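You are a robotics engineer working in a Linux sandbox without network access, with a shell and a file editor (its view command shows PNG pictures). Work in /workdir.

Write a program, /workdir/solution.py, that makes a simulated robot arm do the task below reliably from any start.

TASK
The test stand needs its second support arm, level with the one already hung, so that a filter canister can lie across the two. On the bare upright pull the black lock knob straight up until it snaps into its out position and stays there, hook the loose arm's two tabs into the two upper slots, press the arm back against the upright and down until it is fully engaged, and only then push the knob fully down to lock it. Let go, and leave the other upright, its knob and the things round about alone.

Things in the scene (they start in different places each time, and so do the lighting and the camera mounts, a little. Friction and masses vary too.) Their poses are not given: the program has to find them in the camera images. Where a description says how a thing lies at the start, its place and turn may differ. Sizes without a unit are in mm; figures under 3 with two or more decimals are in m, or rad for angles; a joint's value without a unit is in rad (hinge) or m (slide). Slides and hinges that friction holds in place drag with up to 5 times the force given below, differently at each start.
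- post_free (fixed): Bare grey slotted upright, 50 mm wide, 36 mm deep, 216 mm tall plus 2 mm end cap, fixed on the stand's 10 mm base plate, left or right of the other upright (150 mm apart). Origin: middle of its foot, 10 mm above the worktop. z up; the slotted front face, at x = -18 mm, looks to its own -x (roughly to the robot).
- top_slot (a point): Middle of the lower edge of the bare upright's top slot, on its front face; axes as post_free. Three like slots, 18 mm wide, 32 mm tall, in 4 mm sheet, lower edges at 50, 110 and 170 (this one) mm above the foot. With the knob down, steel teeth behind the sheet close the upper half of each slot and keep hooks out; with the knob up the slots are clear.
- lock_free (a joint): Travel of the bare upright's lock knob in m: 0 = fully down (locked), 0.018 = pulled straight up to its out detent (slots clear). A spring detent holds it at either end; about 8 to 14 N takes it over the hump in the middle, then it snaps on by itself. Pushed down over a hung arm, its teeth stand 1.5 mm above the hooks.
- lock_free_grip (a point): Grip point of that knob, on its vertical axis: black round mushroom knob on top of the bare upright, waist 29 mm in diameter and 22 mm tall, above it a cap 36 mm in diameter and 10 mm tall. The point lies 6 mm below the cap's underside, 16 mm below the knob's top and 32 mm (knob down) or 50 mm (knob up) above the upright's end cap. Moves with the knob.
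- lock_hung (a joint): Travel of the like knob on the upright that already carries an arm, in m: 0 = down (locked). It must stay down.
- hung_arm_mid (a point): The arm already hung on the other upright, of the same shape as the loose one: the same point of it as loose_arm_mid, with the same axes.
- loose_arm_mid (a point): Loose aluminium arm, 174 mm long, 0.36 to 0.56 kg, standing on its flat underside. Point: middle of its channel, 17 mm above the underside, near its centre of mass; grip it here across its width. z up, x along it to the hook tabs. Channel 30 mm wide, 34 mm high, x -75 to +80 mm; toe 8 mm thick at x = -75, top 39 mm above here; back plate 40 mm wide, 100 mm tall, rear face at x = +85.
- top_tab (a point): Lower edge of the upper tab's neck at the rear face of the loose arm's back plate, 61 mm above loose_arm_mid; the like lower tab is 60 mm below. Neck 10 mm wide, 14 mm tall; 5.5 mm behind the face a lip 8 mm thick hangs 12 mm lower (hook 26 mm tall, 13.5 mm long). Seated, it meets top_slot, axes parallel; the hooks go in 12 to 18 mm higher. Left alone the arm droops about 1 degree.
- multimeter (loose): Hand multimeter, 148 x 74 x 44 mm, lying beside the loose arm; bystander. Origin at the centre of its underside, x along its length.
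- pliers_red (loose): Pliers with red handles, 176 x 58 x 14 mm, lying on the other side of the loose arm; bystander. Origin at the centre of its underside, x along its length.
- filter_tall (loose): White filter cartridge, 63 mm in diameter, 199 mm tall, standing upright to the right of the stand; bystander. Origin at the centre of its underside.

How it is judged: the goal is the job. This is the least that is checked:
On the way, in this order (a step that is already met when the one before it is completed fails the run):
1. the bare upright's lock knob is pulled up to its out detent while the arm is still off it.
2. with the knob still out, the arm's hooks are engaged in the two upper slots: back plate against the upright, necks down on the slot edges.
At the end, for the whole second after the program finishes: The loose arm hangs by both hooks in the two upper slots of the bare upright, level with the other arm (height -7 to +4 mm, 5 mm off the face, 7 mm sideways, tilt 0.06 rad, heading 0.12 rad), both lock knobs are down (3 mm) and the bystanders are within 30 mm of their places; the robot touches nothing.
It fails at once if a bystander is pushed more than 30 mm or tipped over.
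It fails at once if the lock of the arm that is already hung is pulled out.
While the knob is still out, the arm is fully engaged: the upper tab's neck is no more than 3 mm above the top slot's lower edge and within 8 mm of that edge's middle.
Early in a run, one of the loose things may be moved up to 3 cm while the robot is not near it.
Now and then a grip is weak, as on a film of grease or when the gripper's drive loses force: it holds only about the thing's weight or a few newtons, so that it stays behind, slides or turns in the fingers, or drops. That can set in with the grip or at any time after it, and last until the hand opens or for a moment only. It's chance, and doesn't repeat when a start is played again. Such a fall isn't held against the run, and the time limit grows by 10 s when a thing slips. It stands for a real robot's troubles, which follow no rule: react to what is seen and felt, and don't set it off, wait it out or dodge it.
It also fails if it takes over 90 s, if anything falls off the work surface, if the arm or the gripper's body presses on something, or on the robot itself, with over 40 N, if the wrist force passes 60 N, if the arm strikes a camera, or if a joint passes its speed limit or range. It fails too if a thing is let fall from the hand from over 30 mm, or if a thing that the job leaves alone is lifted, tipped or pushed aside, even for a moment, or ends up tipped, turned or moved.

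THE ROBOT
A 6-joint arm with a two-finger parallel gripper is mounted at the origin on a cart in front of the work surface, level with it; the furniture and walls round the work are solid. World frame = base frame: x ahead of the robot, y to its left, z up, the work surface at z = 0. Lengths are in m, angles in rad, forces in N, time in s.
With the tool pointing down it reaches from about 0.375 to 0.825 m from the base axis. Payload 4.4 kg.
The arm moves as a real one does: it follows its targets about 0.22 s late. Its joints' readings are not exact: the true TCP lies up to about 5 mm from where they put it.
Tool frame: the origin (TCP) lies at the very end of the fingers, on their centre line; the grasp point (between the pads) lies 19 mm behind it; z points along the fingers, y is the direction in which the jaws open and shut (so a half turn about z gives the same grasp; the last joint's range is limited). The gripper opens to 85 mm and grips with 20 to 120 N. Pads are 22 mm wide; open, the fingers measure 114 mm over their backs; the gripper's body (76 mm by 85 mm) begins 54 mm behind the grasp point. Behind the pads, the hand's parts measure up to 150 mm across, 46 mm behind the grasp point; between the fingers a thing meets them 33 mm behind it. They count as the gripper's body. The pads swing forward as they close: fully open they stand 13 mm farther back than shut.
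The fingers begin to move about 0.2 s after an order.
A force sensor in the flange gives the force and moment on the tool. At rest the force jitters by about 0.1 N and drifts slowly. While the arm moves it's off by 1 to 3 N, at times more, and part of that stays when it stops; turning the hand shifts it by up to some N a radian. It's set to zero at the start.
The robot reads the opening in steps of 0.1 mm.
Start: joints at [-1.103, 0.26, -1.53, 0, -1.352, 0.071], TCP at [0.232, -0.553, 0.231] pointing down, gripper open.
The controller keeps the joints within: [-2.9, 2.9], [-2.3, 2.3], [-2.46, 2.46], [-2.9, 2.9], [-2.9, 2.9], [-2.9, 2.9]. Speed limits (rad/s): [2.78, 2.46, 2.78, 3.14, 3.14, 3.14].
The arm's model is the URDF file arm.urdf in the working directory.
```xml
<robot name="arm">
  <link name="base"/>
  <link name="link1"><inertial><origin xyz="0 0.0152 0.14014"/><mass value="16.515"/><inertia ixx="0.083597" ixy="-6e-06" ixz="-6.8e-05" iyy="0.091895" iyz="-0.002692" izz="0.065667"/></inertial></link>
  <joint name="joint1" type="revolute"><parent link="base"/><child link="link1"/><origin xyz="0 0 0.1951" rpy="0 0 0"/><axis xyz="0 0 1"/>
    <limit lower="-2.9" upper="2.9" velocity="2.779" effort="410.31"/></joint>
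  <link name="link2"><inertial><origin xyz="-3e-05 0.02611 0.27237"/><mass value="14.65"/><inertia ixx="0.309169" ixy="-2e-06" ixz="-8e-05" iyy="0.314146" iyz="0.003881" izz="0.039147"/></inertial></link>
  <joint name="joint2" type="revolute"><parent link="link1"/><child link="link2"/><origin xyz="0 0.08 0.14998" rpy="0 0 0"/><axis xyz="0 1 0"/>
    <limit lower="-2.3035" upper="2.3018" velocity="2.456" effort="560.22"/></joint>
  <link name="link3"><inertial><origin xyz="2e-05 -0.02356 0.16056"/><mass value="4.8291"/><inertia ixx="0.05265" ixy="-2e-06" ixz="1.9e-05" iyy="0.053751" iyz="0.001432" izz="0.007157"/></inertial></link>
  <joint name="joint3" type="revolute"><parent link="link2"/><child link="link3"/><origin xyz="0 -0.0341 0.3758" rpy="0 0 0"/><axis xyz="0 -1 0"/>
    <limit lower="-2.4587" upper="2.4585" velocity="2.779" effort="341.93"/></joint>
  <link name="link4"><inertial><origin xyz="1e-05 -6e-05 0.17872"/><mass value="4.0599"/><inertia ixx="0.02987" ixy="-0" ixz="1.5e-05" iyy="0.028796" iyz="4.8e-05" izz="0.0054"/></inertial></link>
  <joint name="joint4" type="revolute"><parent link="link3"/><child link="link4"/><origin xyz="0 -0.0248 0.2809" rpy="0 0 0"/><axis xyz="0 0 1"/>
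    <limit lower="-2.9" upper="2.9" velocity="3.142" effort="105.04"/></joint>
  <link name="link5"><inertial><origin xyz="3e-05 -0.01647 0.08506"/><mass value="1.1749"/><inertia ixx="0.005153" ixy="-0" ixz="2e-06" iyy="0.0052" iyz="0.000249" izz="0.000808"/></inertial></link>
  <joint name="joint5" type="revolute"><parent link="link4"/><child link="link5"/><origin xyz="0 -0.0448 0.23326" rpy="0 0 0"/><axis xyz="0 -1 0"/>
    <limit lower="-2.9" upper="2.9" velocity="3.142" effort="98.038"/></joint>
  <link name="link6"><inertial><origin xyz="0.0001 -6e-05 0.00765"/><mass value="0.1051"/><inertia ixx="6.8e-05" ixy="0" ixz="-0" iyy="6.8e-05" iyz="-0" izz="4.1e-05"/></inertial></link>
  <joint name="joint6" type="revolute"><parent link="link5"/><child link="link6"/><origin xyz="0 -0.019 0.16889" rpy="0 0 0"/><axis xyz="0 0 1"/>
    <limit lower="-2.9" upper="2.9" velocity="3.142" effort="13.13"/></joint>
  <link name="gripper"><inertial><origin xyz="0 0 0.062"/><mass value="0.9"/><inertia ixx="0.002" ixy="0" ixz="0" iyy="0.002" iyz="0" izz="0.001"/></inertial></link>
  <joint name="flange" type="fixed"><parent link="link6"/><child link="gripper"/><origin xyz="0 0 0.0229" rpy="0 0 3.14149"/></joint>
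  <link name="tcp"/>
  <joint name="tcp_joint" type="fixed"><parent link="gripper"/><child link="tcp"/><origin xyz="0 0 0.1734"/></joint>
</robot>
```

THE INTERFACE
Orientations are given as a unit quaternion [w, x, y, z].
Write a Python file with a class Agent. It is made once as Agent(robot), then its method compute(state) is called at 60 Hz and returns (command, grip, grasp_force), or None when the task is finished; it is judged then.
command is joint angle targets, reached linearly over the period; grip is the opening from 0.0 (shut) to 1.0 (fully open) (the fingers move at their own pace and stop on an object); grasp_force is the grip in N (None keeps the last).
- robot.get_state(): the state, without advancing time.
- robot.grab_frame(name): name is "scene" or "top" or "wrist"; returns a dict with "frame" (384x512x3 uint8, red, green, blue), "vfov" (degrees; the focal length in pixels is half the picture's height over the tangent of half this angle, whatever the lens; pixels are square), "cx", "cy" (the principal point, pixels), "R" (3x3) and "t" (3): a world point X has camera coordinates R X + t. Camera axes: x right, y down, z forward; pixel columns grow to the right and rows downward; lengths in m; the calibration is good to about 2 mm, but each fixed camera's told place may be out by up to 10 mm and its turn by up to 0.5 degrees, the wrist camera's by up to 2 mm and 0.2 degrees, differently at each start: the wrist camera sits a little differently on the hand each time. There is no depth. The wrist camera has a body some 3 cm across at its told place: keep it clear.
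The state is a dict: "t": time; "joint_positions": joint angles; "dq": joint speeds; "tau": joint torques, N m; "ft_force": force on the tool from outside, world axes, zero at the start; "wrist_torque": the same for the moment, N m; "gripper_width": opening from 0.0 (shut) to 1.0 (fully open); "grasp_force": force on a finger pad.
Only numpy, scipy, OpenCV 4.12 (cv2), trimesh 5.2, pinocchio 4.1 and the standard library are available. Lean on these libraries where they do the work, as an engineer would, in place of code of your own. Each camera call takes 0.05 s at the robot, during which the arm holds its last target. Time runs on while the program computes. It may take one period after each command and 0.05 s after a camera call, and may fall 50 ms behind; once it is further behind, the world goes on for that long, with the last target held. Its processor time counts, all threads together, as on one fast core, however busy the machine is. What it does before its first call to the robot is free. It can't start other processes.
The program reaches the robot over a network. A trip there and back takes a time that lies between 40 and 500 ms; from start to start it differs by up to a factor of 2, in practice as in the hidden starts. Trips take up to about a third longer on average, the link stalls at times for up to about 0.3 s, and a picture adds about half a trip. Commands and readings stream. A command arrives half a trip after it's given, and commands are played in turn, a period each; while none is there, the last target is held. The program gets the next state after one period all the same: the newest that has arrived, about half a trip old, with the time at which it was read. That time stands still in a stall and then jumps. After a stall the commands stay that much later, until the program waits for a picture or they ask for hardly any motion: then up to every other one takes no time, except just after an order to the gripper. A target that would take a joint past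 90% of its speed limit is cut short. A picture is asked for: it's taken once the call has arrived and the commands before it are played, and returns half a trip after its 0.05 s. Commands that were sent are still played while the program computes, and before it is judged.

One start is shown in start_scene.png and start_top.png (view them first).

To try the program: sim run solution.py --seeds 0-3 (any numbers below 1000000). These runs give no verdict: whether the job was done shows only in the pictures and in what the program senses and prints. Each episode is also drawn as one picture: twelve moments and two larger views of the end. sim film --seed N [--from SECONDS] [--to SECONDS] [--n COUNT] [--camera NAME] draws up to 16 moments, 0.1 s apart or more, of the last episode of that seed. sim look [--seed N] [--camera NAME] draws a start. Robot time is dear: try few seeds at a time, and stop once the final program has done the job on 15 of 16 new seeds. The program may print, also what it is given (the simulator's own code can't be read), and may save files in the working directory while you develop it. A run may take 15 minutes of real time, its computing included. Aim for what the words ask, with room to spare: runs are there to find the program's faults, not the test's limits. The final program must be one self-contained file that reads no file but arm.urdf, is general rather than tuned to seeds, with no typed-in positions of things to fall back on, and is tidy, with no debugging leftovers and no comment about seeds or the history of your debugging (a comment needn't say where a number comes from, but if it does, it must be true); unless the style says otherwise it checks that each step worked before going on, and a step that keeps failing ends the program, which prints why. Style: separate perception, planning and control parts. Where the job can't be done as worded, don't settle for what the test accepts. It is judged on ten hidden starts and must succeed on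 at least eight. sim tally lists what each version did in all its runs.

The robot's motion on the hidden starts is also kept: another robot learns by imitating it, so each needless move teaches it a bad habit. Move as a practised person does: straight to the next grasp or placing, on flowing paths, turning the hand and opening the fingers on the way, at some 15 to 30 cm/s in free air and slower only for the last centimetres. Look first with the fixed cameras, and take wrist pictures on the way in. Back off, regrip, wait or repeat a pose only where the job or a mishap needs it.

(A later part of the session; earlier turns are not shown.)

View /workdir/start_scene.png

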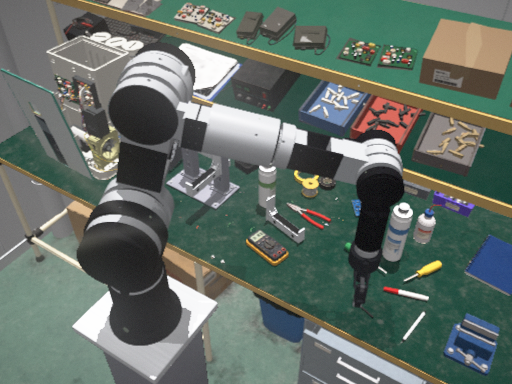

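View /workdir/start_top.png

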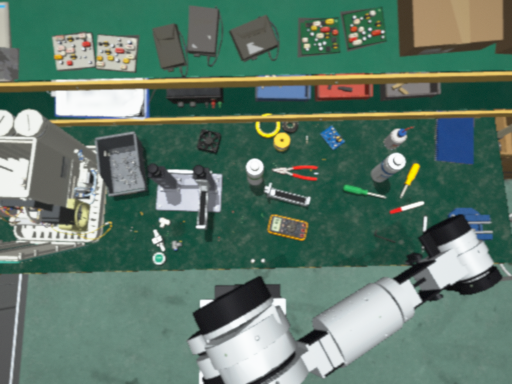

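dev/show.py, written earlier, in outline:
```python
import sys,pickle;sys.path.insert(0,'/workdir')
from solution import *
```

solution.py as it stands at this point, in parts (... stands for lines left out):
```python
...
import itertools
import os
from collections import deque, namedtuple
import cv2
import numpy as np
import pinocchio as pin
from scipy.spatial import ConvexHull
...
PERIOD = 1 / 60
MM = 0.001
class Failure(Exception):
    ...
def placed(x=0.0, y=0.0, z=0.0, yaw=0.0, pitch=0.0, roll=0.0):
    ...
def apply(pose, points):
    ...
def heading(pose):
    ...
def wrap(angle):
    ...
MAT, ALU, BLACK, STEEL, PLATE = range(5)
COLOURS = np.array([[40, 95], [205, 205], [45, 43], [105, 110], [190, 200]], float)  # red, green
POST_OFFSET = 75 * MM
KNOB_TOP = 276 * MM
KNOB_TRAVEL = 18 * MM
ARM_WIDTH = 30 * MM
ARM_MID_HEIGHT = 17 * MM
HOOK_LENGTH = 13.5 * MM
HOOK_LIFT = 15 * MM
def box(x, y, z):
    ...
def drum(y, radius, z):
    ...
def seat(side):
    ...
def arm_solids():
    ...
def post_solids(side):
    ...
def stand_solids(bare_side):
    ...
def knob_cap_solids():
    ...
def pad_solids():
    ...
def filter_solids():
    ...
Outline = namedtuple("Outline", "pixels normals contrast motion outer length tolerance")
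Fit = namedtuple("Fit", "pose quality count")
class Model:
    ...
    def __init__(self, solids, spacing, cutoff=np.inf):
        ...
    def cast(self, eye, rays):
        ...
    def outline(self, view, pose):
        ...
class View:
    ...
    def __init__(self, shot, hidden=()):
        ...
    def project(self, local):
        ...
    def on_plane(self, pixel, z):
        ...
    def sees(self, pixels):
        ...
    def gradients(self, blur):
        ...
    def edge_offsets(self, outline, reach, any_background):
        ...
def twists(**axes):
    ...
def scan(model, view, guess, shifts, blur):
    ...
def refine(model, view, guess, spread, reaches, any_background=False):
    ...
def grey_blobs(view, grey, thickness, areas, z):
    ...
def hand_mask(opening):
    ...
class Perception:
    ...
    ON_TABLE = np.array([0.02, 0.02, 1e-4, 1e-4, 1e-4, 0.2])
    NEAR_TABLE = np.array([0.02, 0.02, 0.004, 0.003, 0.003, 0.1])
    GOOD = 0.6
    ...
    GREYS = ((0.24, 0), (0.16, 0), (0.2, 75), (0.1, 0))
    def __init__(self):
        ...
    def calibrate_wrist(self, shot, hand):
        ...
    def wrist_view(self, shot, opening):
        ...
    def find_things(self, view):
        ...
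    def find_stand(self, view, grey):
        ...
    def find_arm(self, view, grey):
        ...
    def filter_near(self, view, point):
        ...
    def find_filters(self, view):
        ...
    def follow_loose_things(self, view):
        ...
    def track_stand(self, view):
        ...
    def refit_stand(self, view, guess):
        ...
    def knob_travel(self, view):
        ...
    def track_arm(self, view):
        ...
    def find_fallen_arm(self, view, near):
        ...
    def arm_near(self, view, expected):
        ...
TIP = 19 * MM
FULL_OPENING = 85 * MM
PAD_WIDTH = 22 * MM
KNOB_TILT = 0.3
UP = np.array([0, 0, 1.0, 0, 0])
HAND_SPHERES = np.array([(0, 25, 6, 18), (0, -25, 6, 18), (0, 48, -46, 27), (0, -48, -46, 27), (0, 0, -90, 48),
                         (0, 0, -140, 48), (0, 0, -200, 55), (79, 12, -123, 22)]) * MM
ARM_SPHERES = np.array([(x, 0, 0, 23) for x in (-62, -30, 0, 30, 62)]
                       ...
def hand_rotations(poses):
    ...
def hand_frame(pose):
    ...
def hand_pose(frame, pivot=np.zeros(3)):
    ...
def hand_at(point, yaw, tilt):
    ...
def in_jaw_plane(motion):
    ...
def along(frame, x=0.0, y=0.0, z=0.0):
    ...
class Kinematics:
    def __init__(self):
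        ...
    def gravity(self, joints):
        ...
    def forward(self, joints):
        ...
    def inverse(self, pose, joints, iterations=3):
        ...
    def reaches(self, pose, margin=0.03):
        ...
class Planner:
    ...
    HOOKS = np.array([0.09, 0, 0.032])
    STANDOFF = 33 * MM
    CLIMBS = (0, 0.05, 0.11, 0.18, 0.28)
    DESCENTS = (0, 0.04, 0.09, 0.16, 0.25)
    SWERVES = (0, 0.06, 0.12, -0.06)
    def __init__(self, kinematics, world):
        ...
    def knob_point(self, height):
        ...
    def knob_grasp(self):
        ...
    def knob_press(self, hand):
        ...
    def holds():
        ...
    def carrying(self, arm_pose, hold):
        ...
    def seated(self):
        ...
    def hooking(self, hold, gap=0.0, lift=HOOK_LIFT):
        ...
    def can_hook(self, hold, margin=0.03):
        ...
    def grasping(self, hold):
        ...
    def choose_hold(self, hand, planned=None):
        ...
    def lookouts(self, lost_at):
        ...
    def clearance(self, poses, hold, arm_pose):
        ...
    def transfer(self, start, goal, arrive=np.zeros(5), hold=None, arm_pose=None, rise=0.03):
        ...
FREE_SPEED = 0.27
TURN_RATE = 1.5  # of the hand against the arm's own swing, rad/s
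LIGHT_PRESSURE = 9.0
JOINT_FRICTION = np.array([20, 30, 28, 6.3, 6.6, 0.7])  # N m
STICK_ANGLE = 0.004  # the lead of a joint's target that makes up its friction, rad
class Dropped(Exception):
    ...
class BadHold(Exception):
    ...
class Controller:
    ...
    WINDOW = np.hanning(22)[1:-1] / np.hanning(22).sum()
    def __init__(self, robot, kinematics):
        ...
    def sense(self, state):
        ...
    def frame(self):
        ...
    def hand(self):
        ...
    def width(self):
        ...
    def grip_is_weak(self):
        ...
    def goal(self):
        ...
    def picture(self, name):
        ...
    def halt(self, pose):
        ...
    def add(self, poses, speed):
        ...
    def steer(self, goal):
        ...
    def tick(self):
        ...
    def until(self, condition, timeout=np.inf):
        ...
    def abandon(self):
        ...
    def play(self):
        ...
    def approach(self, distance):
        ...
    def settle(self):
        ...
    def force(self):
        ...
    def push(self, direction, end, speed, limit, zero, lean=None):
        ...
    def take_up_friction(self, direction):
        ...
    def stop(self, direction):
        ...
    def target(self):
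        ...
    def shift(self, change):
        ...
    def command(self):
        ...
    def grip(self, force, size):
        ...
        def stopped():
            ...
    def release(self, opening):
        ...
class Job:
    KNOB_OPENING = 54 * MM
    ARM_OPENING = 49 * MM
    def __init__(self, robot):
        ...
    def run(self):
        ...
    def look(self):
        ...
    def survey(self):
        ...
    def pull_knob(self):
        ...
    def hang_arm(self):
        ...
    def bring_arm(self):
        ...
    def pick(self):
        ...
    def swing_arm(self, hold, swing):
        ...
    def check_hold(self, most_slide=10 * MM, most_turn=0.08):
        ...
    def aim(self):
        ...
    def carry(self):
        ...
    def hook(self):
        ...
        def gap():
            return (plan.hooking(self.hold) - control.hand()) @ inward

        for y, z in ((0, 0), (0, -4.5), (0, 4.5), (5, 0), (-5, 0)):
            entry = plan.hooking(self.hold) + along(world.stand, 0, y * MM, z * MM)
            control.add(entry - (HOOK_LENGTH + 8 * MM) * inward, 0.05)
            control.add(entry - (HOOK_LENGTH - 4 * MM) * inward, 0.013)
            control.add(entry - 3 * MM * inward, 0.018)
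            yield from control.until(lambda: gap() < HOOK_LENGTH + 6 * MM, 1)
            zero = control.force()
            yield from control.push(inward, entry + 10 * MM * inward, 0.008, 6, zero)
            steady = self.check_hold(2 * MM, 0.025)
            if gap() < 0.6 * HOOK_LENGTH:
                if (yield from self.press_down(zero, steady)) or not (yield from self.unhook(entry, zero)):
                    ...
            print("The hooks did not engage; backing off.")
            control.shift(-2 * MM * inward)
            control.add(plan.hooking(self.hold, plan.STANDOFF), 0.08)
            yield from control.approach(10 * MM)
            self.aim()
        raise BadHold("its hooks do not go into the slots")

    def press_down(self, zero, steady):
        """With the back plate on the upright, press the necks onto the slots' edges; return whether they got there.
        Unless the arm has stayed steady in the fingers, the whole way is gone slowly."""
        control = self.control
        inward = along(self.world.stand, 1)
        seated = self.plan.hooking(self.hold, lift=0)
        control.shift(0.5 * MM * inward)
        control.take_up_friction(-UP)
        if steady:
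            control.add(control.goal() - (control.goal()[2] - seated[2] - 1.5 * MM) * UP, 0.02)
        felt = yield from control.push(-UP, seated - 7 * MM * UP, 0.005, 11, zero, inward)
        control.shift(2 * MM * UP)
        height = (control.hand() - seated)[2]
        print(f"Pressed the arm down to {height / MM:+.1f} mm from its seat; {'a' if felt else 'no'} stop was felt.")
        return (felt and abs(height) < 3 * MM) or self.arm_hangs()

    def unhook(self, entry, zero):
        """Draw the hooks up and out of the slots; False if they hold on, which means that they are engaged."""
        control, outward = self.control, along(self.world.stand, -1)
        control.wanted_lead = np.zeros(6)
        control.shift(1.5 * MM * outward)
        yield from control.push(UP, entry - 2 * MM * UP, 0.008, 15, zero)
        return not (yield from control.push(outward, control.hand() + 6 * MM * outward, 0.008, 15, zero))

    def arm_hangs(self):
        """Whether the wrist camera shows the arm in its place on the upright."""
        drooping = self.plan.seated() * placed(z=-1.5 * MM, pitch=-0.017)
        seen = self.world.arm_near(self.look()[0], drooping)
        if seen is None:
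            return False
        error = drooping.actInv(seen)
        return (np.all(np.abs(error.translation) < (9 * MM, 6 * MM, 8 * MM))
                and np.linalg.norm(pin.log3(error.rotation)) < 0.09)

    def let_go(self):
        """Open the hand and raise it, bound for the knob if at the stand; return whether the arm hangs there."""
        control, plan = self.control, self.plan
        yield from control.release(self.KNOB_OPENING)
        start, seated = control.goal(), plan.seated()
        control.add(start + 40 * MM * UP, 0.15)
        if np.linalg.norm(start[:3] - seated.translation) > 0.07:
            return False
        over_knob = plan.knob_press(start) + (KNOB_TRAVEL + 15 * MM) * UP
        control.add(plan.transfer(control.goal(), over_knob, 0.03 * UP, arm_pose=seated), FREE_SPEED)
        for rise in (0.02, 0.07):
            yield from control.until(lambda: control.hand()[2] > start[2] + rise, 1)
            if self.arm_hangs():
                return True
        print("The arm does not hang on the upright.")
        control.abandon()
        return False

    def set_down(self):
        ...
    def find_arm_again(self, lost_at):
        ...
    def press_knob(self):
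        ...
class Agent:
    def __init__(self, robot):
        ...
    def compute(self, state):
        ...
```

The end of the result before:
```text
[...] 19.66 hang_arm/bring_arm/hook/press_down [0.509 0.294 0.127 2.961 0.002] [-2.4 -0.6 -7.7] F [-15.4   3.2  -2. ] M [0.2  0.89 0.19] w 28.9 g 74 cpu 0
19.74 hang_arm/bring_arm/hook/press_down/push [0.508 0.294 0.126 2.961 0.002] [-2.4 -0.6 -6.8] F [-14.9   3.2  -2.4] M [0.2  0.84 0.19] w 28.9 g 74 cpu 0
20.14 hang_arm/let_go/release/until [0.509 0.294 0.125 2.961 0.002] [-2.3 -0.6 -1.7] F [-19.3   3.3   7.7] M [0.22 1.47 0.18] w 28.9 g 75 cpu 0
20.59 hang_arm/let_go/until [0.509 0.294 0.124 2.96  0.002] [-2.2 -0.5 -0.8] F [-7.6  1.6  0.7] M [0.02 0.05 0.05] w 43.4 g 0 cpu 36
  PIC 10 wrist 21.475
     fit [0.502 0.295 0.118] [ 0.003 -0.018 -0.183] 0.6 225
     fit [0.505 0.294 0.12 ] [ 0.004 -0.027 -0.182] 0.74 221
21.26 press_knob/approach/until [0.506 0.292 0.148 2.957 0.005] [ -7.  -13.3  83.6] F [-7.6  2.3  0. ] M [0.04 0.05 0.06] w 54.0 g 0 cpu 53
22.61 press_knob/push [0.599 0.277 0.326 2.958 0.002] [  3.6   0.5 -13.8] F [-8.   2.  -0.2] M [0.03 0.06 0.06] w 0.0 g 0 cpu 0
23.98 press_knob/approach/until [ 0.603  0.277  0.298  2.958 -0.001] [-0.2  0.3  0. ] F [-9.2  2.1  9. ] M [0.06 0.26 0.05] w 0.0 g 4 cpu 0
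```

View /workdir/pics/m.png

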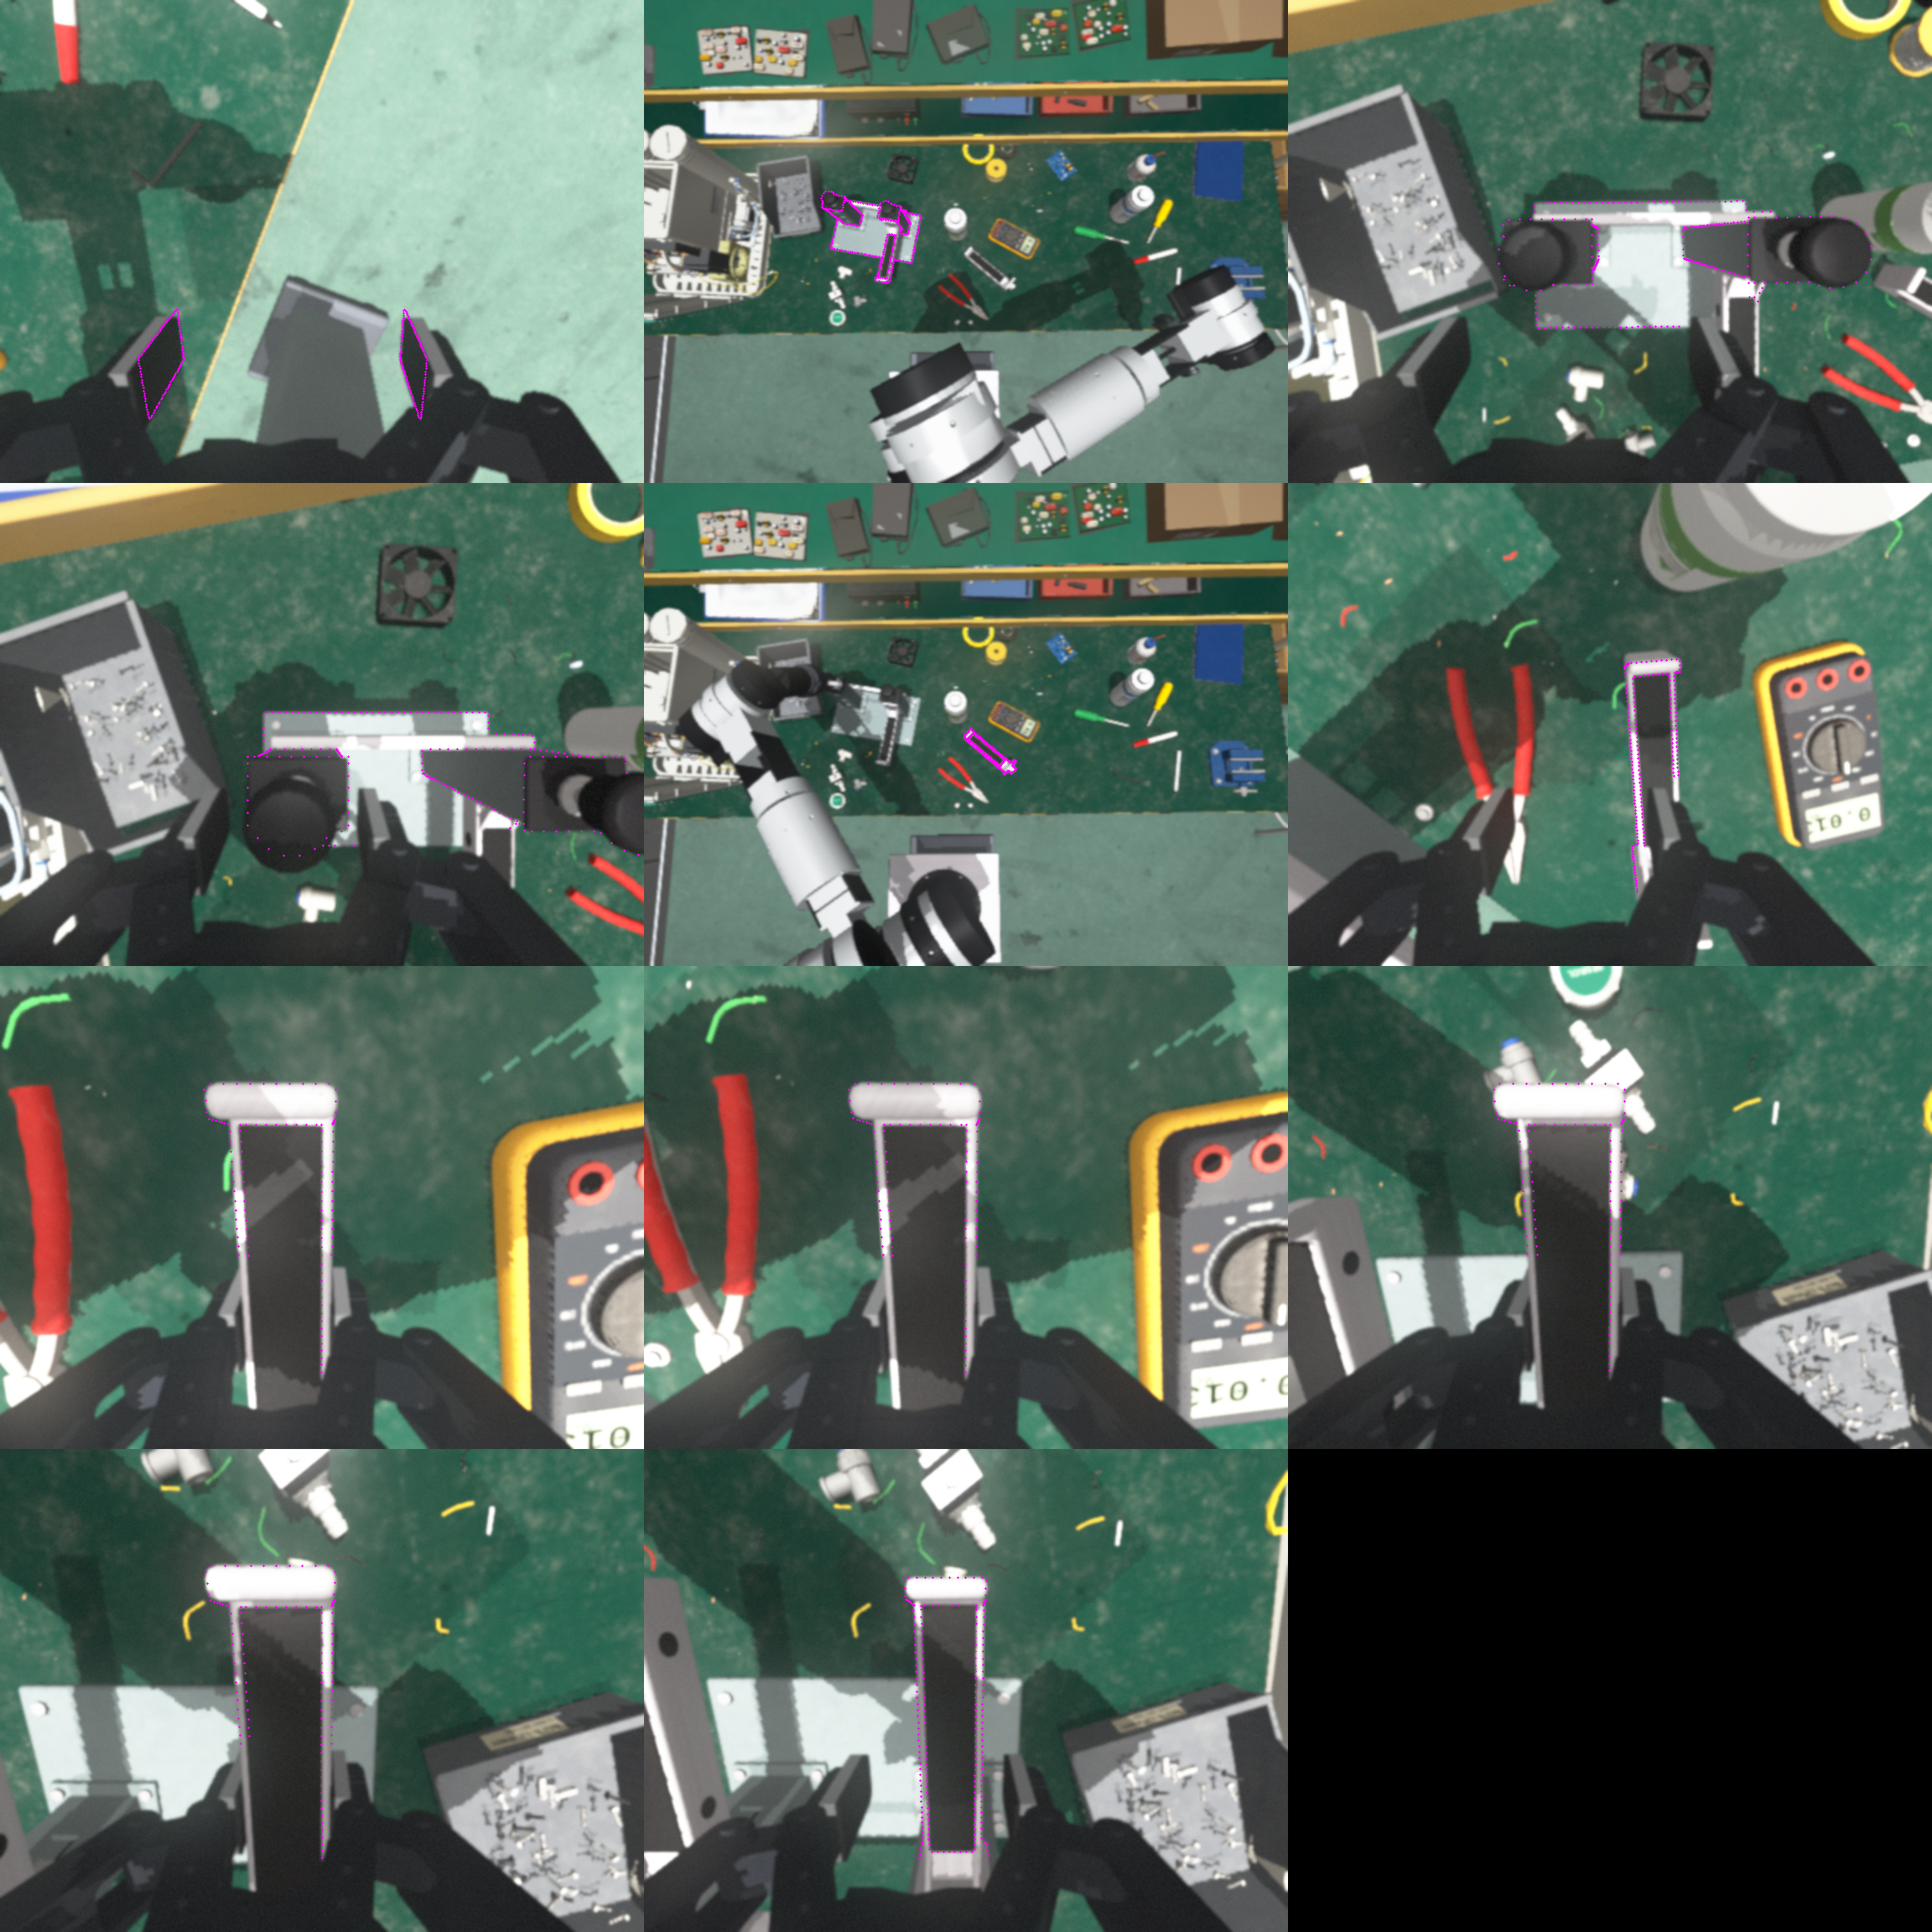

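```bash
cd /workdir && python dev/show.py 98537 21.2 25 10 | cut -c1-185 | sed -n '/PIC 5/,$p' | head -90
```

View /workdir/pics/m.png

```text
  PIC 5 wrist 10.525
     fit [ 0.469 -0.315  0.018] [-0.    -0.     2.803] 0.91 273
10.41 hang_arm/bring_arm/pick/approach/until [ 0.441 -0.242  0.148 -0.333  0.028] [  6.8 -57.2 -48.3] F [0.7 2.7 1.2] M [-0.    0.04 -0.09] w 54.0 g 0 cpu 93
11.47 hang_arm/bring_arm/pick/grip/until [ 0.468 -0.315  0.031 -0.339  0.001] [-1.5  0.5 -7.3] F [-0.1  2.8 -0.2] M [-0.    0.03 -0.08] w 49.0 g 0 cpu 0
  PIC 6 wrist 12.2
     fit [ 0.469 -0.315  0.019] [-0.001 -0.003  2.808] 0.96 112
12.02 hang_arm/let_go/release/until [ 0.468 -0.315  0.025 -0.339  0.002] [-1.1  0.4 -1.5] F [-0.4  5.9 42.9] M [ 0.88  0.   -0.09] w 28.9 g 75 cpu 19
12.57 hang_arm/find_arm_again/approach/until [ 0.467 -0.314  0.024 -0.339  0.001] [-0.3 -0.1 -0.4] F [0.2 2.2 0.7] M [-0.02  0.01 -0.07] w 46.5 g 0 cpu 0
  PIC 7 wrist 13.625
     fit [ 0.469 -0.315  0.018] [-0.    -0.     2.805] 0.98 254
  PIC 8 wrist 13.8083
     fit [ 0.469 -0.315  0.019] [-0.    -0.     2.804] 0.99 258
13.49 hang_arm/bring_arm/pick/approach/until [ 0.467 -0.315  0.109 -0.338  0.006] [-0.4  0.4 11.4] F [-0.3  3.4  0.7] M [-0.01 -0.01 -0.08] w 54.0 g 0 cpu 460
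15.10 hang_arm/bring_arm/pick/grip/until [ 0.466 -0.314  0.032 -0.338 -0.002] [ 0.7  0.5 -7.1] F [-0.1  2.9  0.3] M [ 0.    0.   -0.06] w 49.0 g 0 cpu 0
  PIC 9 wrist 15.7167
     fit [ 0.469 -0.315  0.019] [ 0.    -0.004  2.809] 0.95 114
15.58 hang_arm/bring_arm/carry/until [ 0.466 -0.314  0.025 -0.338 -0.001] [ 0.3  0.6 -0. ] F [-6.1 -5.1 31.4] M [-1.16  1.12 -0.1 ] w 28.9 g 76 cpu 109
  PIC 10 wrist 16.3917
     fit [ 0.465 -0.312  0.041] [-0.002 -0.013  2.823] 0.95 114
16.27 hang_arm/bring_arm/carry/approach/until [ 0.463 -0.312  0.04  -0.336 -0.011] [-3.9  3.5 56.6] F [ 0.4  3.  -7. ] M [-0.   0.  -0.1] w 28.8 g 74 cpu 19
  PIC 11 wrist 19.3583
     fit [0.445 0.219 0.142] [-0.005  0.009 -0.169] 0.83 116
19.02 hang_arm/bring_arm/hook/until [ 0.433  0.198  0.175  2.932 -0.   ] [ 25.4  25.9 -33.6] F [-5.1  1.1 -4.6] M [ 0.12 -0.02 -0.01] w 28.8 g 74 cpu 24
20.43 hang_arm/bring_arm/hook/push [ 0.475  0.222  0.143  2.973 -0.003] [ 3.5 -1.4 -0.9] F [-4.6  0.8 -4.5] M [ 0.   -0.04  0.01] w 28.8 g 74 cpu 0
21.21 hang_arm/bring_arm/hook/push [ 0.482  0.22   0.142  2.973 -0.   ] [ 6.8 -1.1  0. ] F [-5.4  0.4 -4.8] M [ 0.02 -0.01  0.02] w 28.8 g 74 cpu 0
21.37 hang_arm/bring_arm/hook/push [ 0.485  0.22   0.142  2.973 -0.   ] [ 5.5 -0.9 -0. ] F [-5.4  0.3 -5.2] M [ 0.01 -0.03 -0.01] w 28.8 g 74 cpu 0
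21.53 hang_arm/bring_arm/hook/push [ 0.488  0.219  0.142  2.973 -0.   ] [ 4.3 -0.7  0.1] F [-5.2 -0.2 -5. ] M [ 0.01 -0.03 -0.  ] w 28.8 g 74 cpu 0
21.70 hang_arm/bring_arm/hook/push [0.489 0.219 0.141 2.973 0.   ] [ 4.1 -0.6  0.2] F [-5.1 -0.3 -5.1] M [ 0.01 -0.02 -0.  ] w 28.8 g 74 cpu 1
21.87 hang_arm/bring_arm/hook/push [ 0.491  0.219  0.142  2.973 -0.   ] [ 4.  -0.7 -0.2] F [-5.  -0.1 -0.2] M [ 0.01 -0.01 -0.  ] w 31.4 g 0 cpu 0
22.04 hang_arm/bring_arm/hook/push [ 0.492  0.219  0.142  2.973 -0.001] [ 3.8 -0.7 -0.2] F [-5.  -0.3 -5.6] M [ 0.01 -0.01 -0.01] w 28.2 g 80 cpu 0
22.21 hang_arm/bring_arm/hook/push [0.493 0.218 0.142 2.973 0.   ] [ 4.  -0.5  0.1] F [-5.2  0.  -4.9] M [0.02 0.01 0.01] w 28.2 g 80 cpu 0
  PIC 12 wrist 22.6083
     fit [0.489 0.218 0.125] [-0.002 -0.04  -0.161] 0.71 127
     fit [0.491 0.218 0.121] [-0.003 -0.092 -0.162] 0.81 132
22.26 hang_arm/let_go/release/until [0.493 0.218 0.142 2.973 0.001] [0.3 0.1 1. ] F [-10.9   2.3  -2.9] M [0.44 1.05 0.07] w 28.2 g 80 cpu 37
22.73 hang_arm/let_go/release/until [0.493 0.218 0.141 2.974 0.007] [-2.5 -1.1 -1.5] F [-37.    8.4  10. ] M [1.45 5.43 0.05] w 28.2 g 81 cpu 0
22.88 hang_arm/let_go/release/until [0.494 0.218 0.141 2.974 0.007] [-2.9 -1.  -1.6] F [-2.7 -0.5  2. ] M [-0.03 -0.12  0.01] w 31.7 g 0 cpu 0
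22.98 hang_arm/let_go/until [0.494 0.218 0.141 2.974 0.007] [-2.6 -0.9 -1.1] F [-4.5  0.3  0.9] M [ 0.01 -0.02  0.  ] w 45.1 g 0 cpu 23
23.06 hang_arm/let_go/until [0.493 0.217 0.14  2.974 0.008] [0.  0.5 2.9] F [-4.9 -0.   0.1] M [-0.    0.04  0.02] w 53.8 g 0 cpu 0
23.22 hang_arm/let_go/until [0.492 0.217 0.14  2.974 0.009] [ 1.9  1.5 19.6] F [-11.    3.1   1.4] M [0.38 0.75 0.17] w 54.0 g 0 cpu 1
23.39 hang_arm/let_go/until [0.491 0.216 0.143 2.974 0.011] [ 3.5  2.1 44.6] F [-4.4 -0.5 -0.4] M [-0.01 -0.01  0.01] w 54.0 g 0 cpu 1
23.55 hang_arm/let_go/until [0.491 0.216 0.163 2.972 0.01 ] [ 7.3  1.2 66.9] F [-5.   0.  -0.6] M [ 0.02 -0.01  0.  ] w 54.0 g 0 cpu 0
  PIC 13 wrist 23.7
     fit [0.488 0.218 0.119] [ 0.002 -0.016 -0.181] 0.1 230
     fit [0.488 0.219 0.105] [ 0.004 -0.125 -0.189] 0.1 237
23.57 hang_arm/let_go/until [0.492 0.217 0.168 2.972 0.009] [ 7.6  0.7 66.3] F [-4.6 -0.4 -0. ] M [ 0.02 -0.03 -0.01] w 54.0 g 0 cpu 91
  PIC 14 wrist 23.9417
     fit [0.489 0.218 0.121] [ 0.002 -0.021 -0.185] 0.15 269
     fit [0.5   0.215 0.1  ] [ 0.006 -0.158 -0.196] 0.13 280
23.80 hang_arm/find_arm_again/approach/until [ 0.498  0.22   0.217  2.972 -0.004] [ 8.1 -3.7 42.7] F [-4.8 -0.8  1.5] M [ 0.03 -0.03 -0.  ] w 54.0 g 0 cpu 70
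23.98 hang_arm/find_arm_again/approach/until [0.5   0.218 0.238 2.973 0.001] [10.9 -2.5 34. ] F [-5.6 -0.7  0.2] M [-0.01  0.01 -0.02] w 54.0 g 0 cpu 0
24.15 hang_arm/find_arm_again/approach/until [0.505 0.217 0.256 2.972 0.002] [15.5 -3.2 41.2] F [-4.5 -0.  -0.9] M [-0.   -0.    0.01] w 54.0 g 0 cpu 0
24.32 hang_arm/find_arm_again/approach/until [ 0.514  0.214  0.285  2.923 -0.   ] [ 4.1 -1.3 19.7] F [-5.9 -0.4  1.2] M [-0.01 -0.02  0.01] w 54.0 g 0 cpu 0
24.49 hang_arm/find_arm_again/approach/until [0.521 0.212 0.302 2.755 0.005] [-7.   0.1  7.5] F [-4.6  1.1  0.6] M [-0.   -0.03 -0.  ] w 54.0 g 0 cpu 0
24.66 hang_arm/find_arm_again/approach/until [0.519 0.211 0.307 2.528 0.027] [-9.5  0.3  7.3] F [-4.4  0.8  0.8] M [-0.01 -0.03 -0.04] w 54.0 g 0 cpu 0
24.82 hang_arm/find_arm_again/approach/until [0.516 0.21  0.31  2.298 0.046] [-12.2  -0.2   8.2] F [-4.4  2.1 -0.8] M [-0.04 -0.01 -0.04] w 54.0 g 0 cpu 1
24.99 hang_arm/find_arm_again/approach/until [0.512 0.21  0.319 2.039 0.065] [-15.2  -1.2   1.8] F [-4.8  1.9  0.6] M [-0.05 -0.05 -0.07] w 54.0 g 0 cpu 0
  PIC 15 wrist 26.2167
     fit [0.492 0.112 0.015] [ 1.605  0.072 -1.747] 0.51 218
     fit [0.483 0.064 0.01 ] [ 1.591  0.075 -1.742] 0.56 184
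     fit [0.454 0.258 0.015] [-1.605  0.036  1.86 ] 0.24 280
     fit [0.47  0.053 0.016] [-1.56  -0.053  2.846] 0.21 134
     fit [0.484 0.257 0.011] [ 1.608  0.162 -0.847] 0.28 275
     fit [0.506 0.085 0.009] [ 1.566 -0.016 -1.195] 0.22 269
     fit [0.45  0.21  0.012] [-0.067 -0.024 -0.912] 0.37 367
     fit [0.599 0.176 0.032] [ 1.572  0.002 -1.58 ] 0.28 290
     fit [0.454 0.292 0.009] [-1.57   0.065  2.286] 0.26 276
     fit [0.528 0.245 0.007] [-1.57   0.123  2.963] 0.28 287
     fit [0.484 0.098 0.016] [ 1.569 -0.022 -2.027] 0.17 176
     fit [0.496 0.049 0.009] [-1.558 -0.012  2.314] 0.28 192
26.09 hang_arm/find_arm_again/approach/until [0.465 0.201 0.334 0.49  0.192] [-8.   0.9 -4.4] F [-2.7  3.7  0.3] M [-0.04  0.15 -0.11] w 54.0 g 0 cpu 1199
  PIC 16 wrist 28.075
     fit [0.611 0.097 0.003] [ 1.606  0.077 -1.772] 0.19 329
     fit [0.602 0.088 0.002] [-1.591  0.027  1.402] 0.35 291
     fit [0.432 0.094 0.012] [ 1.576  0.048 -2.753] 0.24 213
     fit [0.479 0.034 0.016] [ 1.57   0.036 -2.092] 0.21 292
     fit [0.442 0.097 0.02 ] [ 1.575 -0.102 -2.622] 0.22 257
     fit [ 0.591 -0.066  0.01 ] [-1.59   0.106  1.578] 0.22 312
     fit [ 0.587 -0.028  0.024] [ 1.529 -0.035 -1.599] 0.24 295
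     fit [0.516 0.167 0.014] [-1.572  0.046  1.083] 0.31 266
     fit [0.415 0.065 0.016] [-0.038 -0.117 -0.178] 0.39 324
     fit [0.485 0.024 0.025] [ 1.575 -0.111 -2.284] 0.23 287
     fit [0.502 0.175 0.006] [-1.526 -0.131  1.373] 0.39 278
     fit [0.444 0.103 0.015] [ 1.582 -0.154 -2.539] 0.17 258
27.94 hang_arm/find_arm_again/approach/until [0.497 0.015 0.334 0.021 0.204] [ 3.2 -7.7 -4.1] F [-1.3  3.9  0.1] M [-0.01  0.16 -0.12] w 54.0 g 0 cpu 1218
  PIC 17 wrist 30.7833
     fit [0.389 0.307 0.007] [-1.564  0.04   2.963] 0.29 296
     fit [0.373 0.315 0.012] [-1.577 -0.091 -3.127] 0.33 305
     fit [0.364 0.317 0.022] [ 1.578  0.009 -0.007] 0.34 313
     fit [0.358 0.316 0.021] [ 1.562 -0.007  0.024] 0.33 313
```

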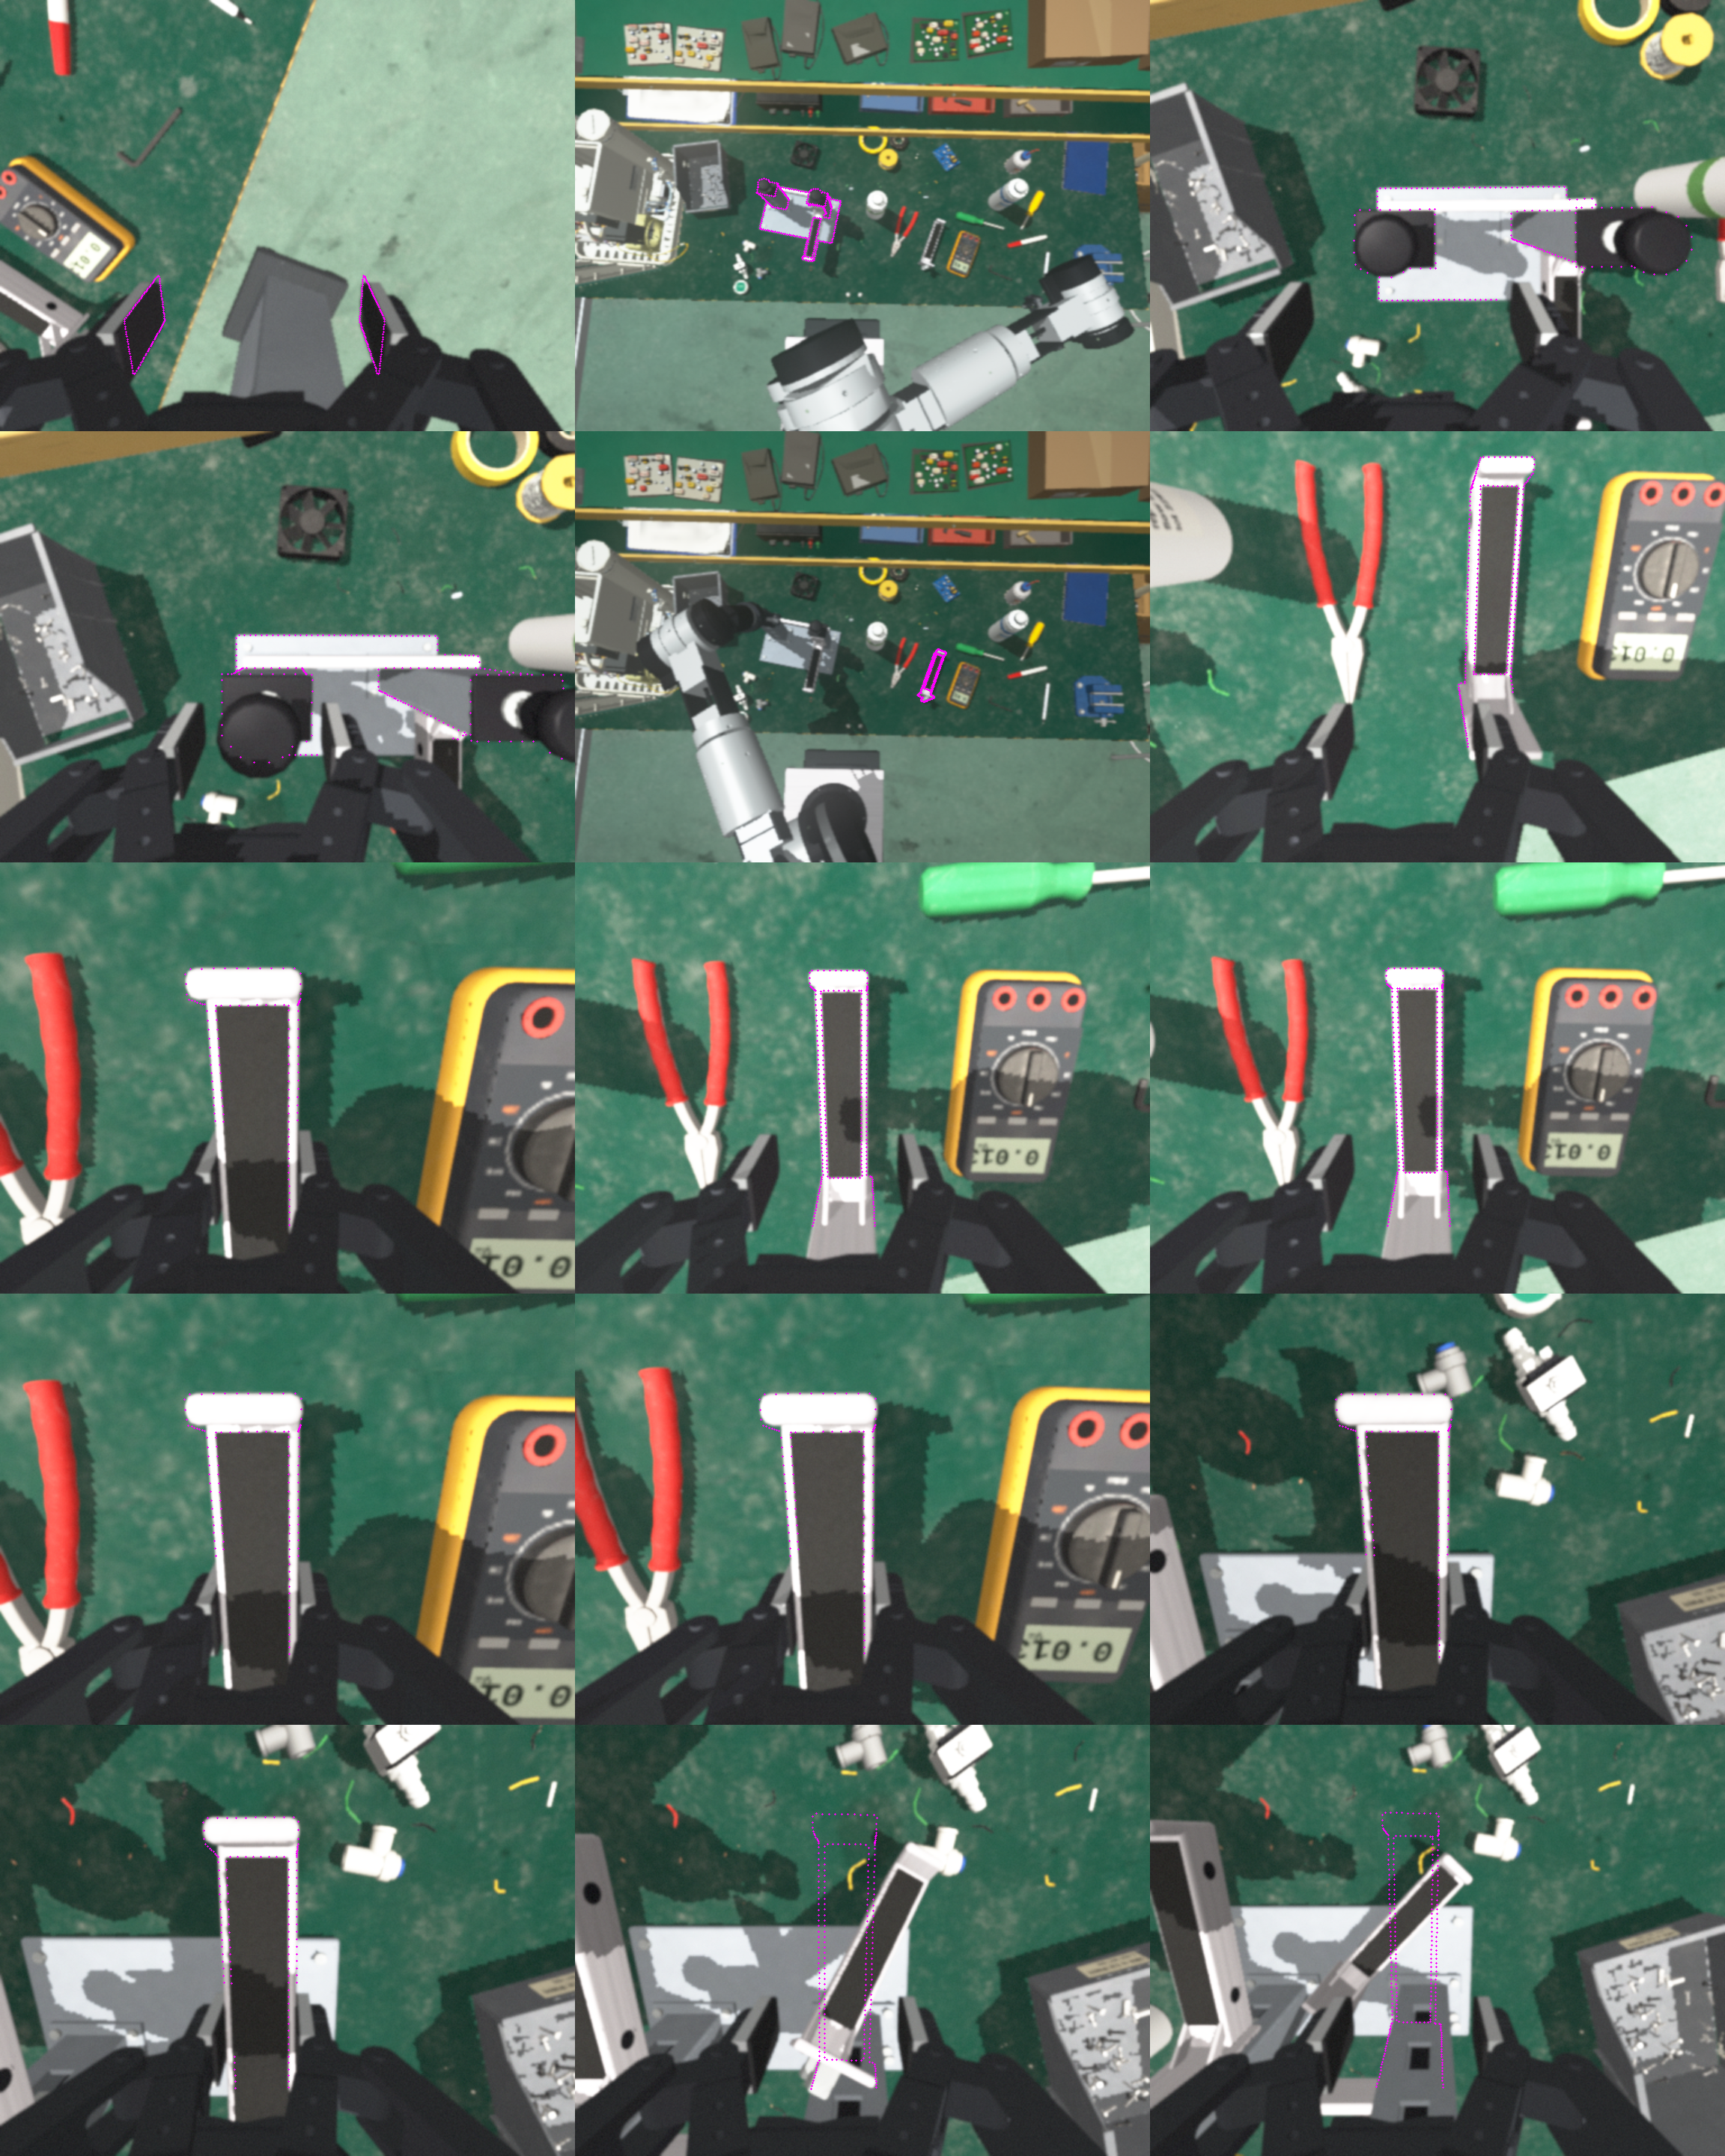

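```bash
cd /workdir && python - <<'E'
s=open('solution.py').read()
def rep(a,b):
    global s
    assert s.count(a)==1,(s.count(a),a)
    s=s.replace(a,b)
rep("        seated = self.plan.hooking(self.hold, lift=0)\n","        seated = control.hand() - self.hooks_height() * UP\n")
rep("control.add(control.goal() - (control.goal()[2] - seated[2] - 1.5 * MM) * UP, 0.02)","control.add(control.goal() + ((seated - control.goal())[2] + 1.5 * MM) * UP, 0.02)")
rep("        height = (control.hand() - seated)[2]\n","        height = self.hooks_height()\n")
rep("or self.arm_hangs()\n","or self.arm_hangs(5 * MM)\n")
rep("if self.arm_hangs():","if self.arm_hangs(9 * MM):")
rep("self.unhook(entry, zero)","self.unhook(zero)")
rep("def unhook(self, entry, zero):","def unhook(self, zero):")
rep("control.push(UP, entry - 2 * MM * UP, 0.008, 15, zero)","control.push(UP, control.hand() + (HOOK_LIFT - MM - self.hooks_height()) * UP, 0.008, 15, zero)")
rep("    def press_down(self","""    def hooks_height(self):
        \"\"\"How far the held arm's hooks are above their seat.\"\"\"
        hooks = self.plan.HOOKS
        return (apply(self.control.frame() * self.hold, hooks) - apply(self.plan.seated(), hooks))[2]

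    def press_down(self""")
i=s.index("    def arm_hangs");j=s.index("    def let_go")
s=s[:i]+'''    def arm_hangs(self, height_tolerance):
        """Whether the wrist camera shows the arm level, with its hooks in their place on the upright."""
        drooping = self.plan.seated() * placed(z=-1.5 * MM, pitch=-0.017)
        seen = self.world.arm_near(self.look()[0], drooping)
        if seen is None:
            return False
        error = drooping.actInv(seen)
        offset = apply(error, self.plan.HOOKS) - self.plan.HOOKS
        return (np.all(np.abs(offset) < (9 * MM, 6 * MM, height_tolerance))
                and np.linalg.norm(pin.log3(error.rotation)) < 0.06)

'''+s[j:]
open('solution.py','w').write(s)
E
cd dev; python - <<'E'
from show import *
import glob
L=load('98537');print([ (e[3]['t'],e[3]['grasp_force'],e[3]['gripper_width']*85) for e in L if e[0]=='pic'][6])
K=Kinematics();W=Perception();P=Planner(K,W)
for tag in 'f6d70 9f288 16567 32dd2 bef0e 01d6f fa1c7 74eeb 0cbeb 5be57 c6a9f 802b9 27082 64d7d 6d226'.split():
    L=load(tag);pics=[e for e in L if e[0]=='pic']
    W.calibrate_wrist(pics[0][2],K.forward(pics[0][3]['joint_positions']));W.find_things(View(pics[1][2]))
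    W.track_stand(W.wrist_view(pics[2][2],.085)[0]);W.refit_stand(W.wrist_view(pics[3][2],.045)[0],W.stand)
    for k in (5,6): 
        if W.track_arm(W.wrist_view(pics[k][2],.054)[0]): break
    W.worktop=W.arm.translation[2]-.017
    d=P.seated()*placed(z=-1.5*MM,pitch=-.017);s=W.arm_near(W.wrist_view(pics[-1][2],.054)[0],d)
    if s is None: print(tag,None);continue
    e=d.actInv(s);print(tag,((apply(e,P.HOOKS)-P.HOOKS)*1e3).round(1),np.linalg.norm(pin.log3(e.rotation)).round(3))
E
cd ..; awk 'length>120{print FNR": "$0}' solution.py; echo '{"98537":[["hook/push",0.9,0.06,31.5]],"16567":[["hook/push",0.9,0.03,31]]}' > dev/faults.json; sim run dev/fault.py --seeds 376,354 | grep -v drawn
```

```text
(12.2, 16.472204625606537, 29.606674473067912)
f6d70 [ 3.9 -1.2  4.7] 0.011
9f288 [-0.4  0.6  0.6] 0.002
16567 [0.5 0.6 0.2] 0.016
32dd2 [ 0.1  2.1 -0.3] 0.008
bef0e [0.3 0.3 0.2] 0.015
01d6f [ 0.7 -0.5  0.8] 0.004
fa1c7 [ 0.3 -0.9  0.1] 0.009
74eeb [ 0.3 -0.2 -1.3] 0.013
0cbeb [0.6 0.7 0.8] 0.015
5be57 [0.6 0.1 1.1] 0.013
c6a9f [ 3.8 -0.5  3.2] 0.002
802b9 [ 3.8 -0.4  4. ] 0.003
27082 [0.3 0.4 1.4] 0.014
64d7d [1.  0.3 0.1] 0.015
6d226 [0.5 0.1 0.4] 0.009
seed 376: ran (30.68 s, 1.82 s of it while the program computed)
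  peaks (forces smoothed over 0.04 s; joint_speed as a share of its limit): {'wrist_N': 46.53, 'joint_speed': 0.53}
  printed:
    log 98537
    The knob is 18 mm out.
    FAULT hook/push 31.5 17.3917
    The arm has slid 20 mm and turned 0.17 rad in the fingers.
    Pressed the arm down to +2.3 mm from its seat; a stop was felt.
    The arm does not hang on the upright.
    Stopped: the fallen arm is not to be seen.
seed 354: ran (24.76 s, 0.3 s of it while the program computed)
  peaks (forces smoothed over 0.04 s; joint_speed as a share of its limit): {'wrist_N': 28.59, 'joint_speed': 0.66}
  printed:
    log 16567
    The knob is 17 mm out.
    FAULT hook/push 31 16.8083
    Pressed the arm down to +0.7 mm from its seat; a stop was felt.
    Pushed the knob to -0.2 mm from fully down; a stop was felt.
    Done: the arm is hung and locked.
2 run
```

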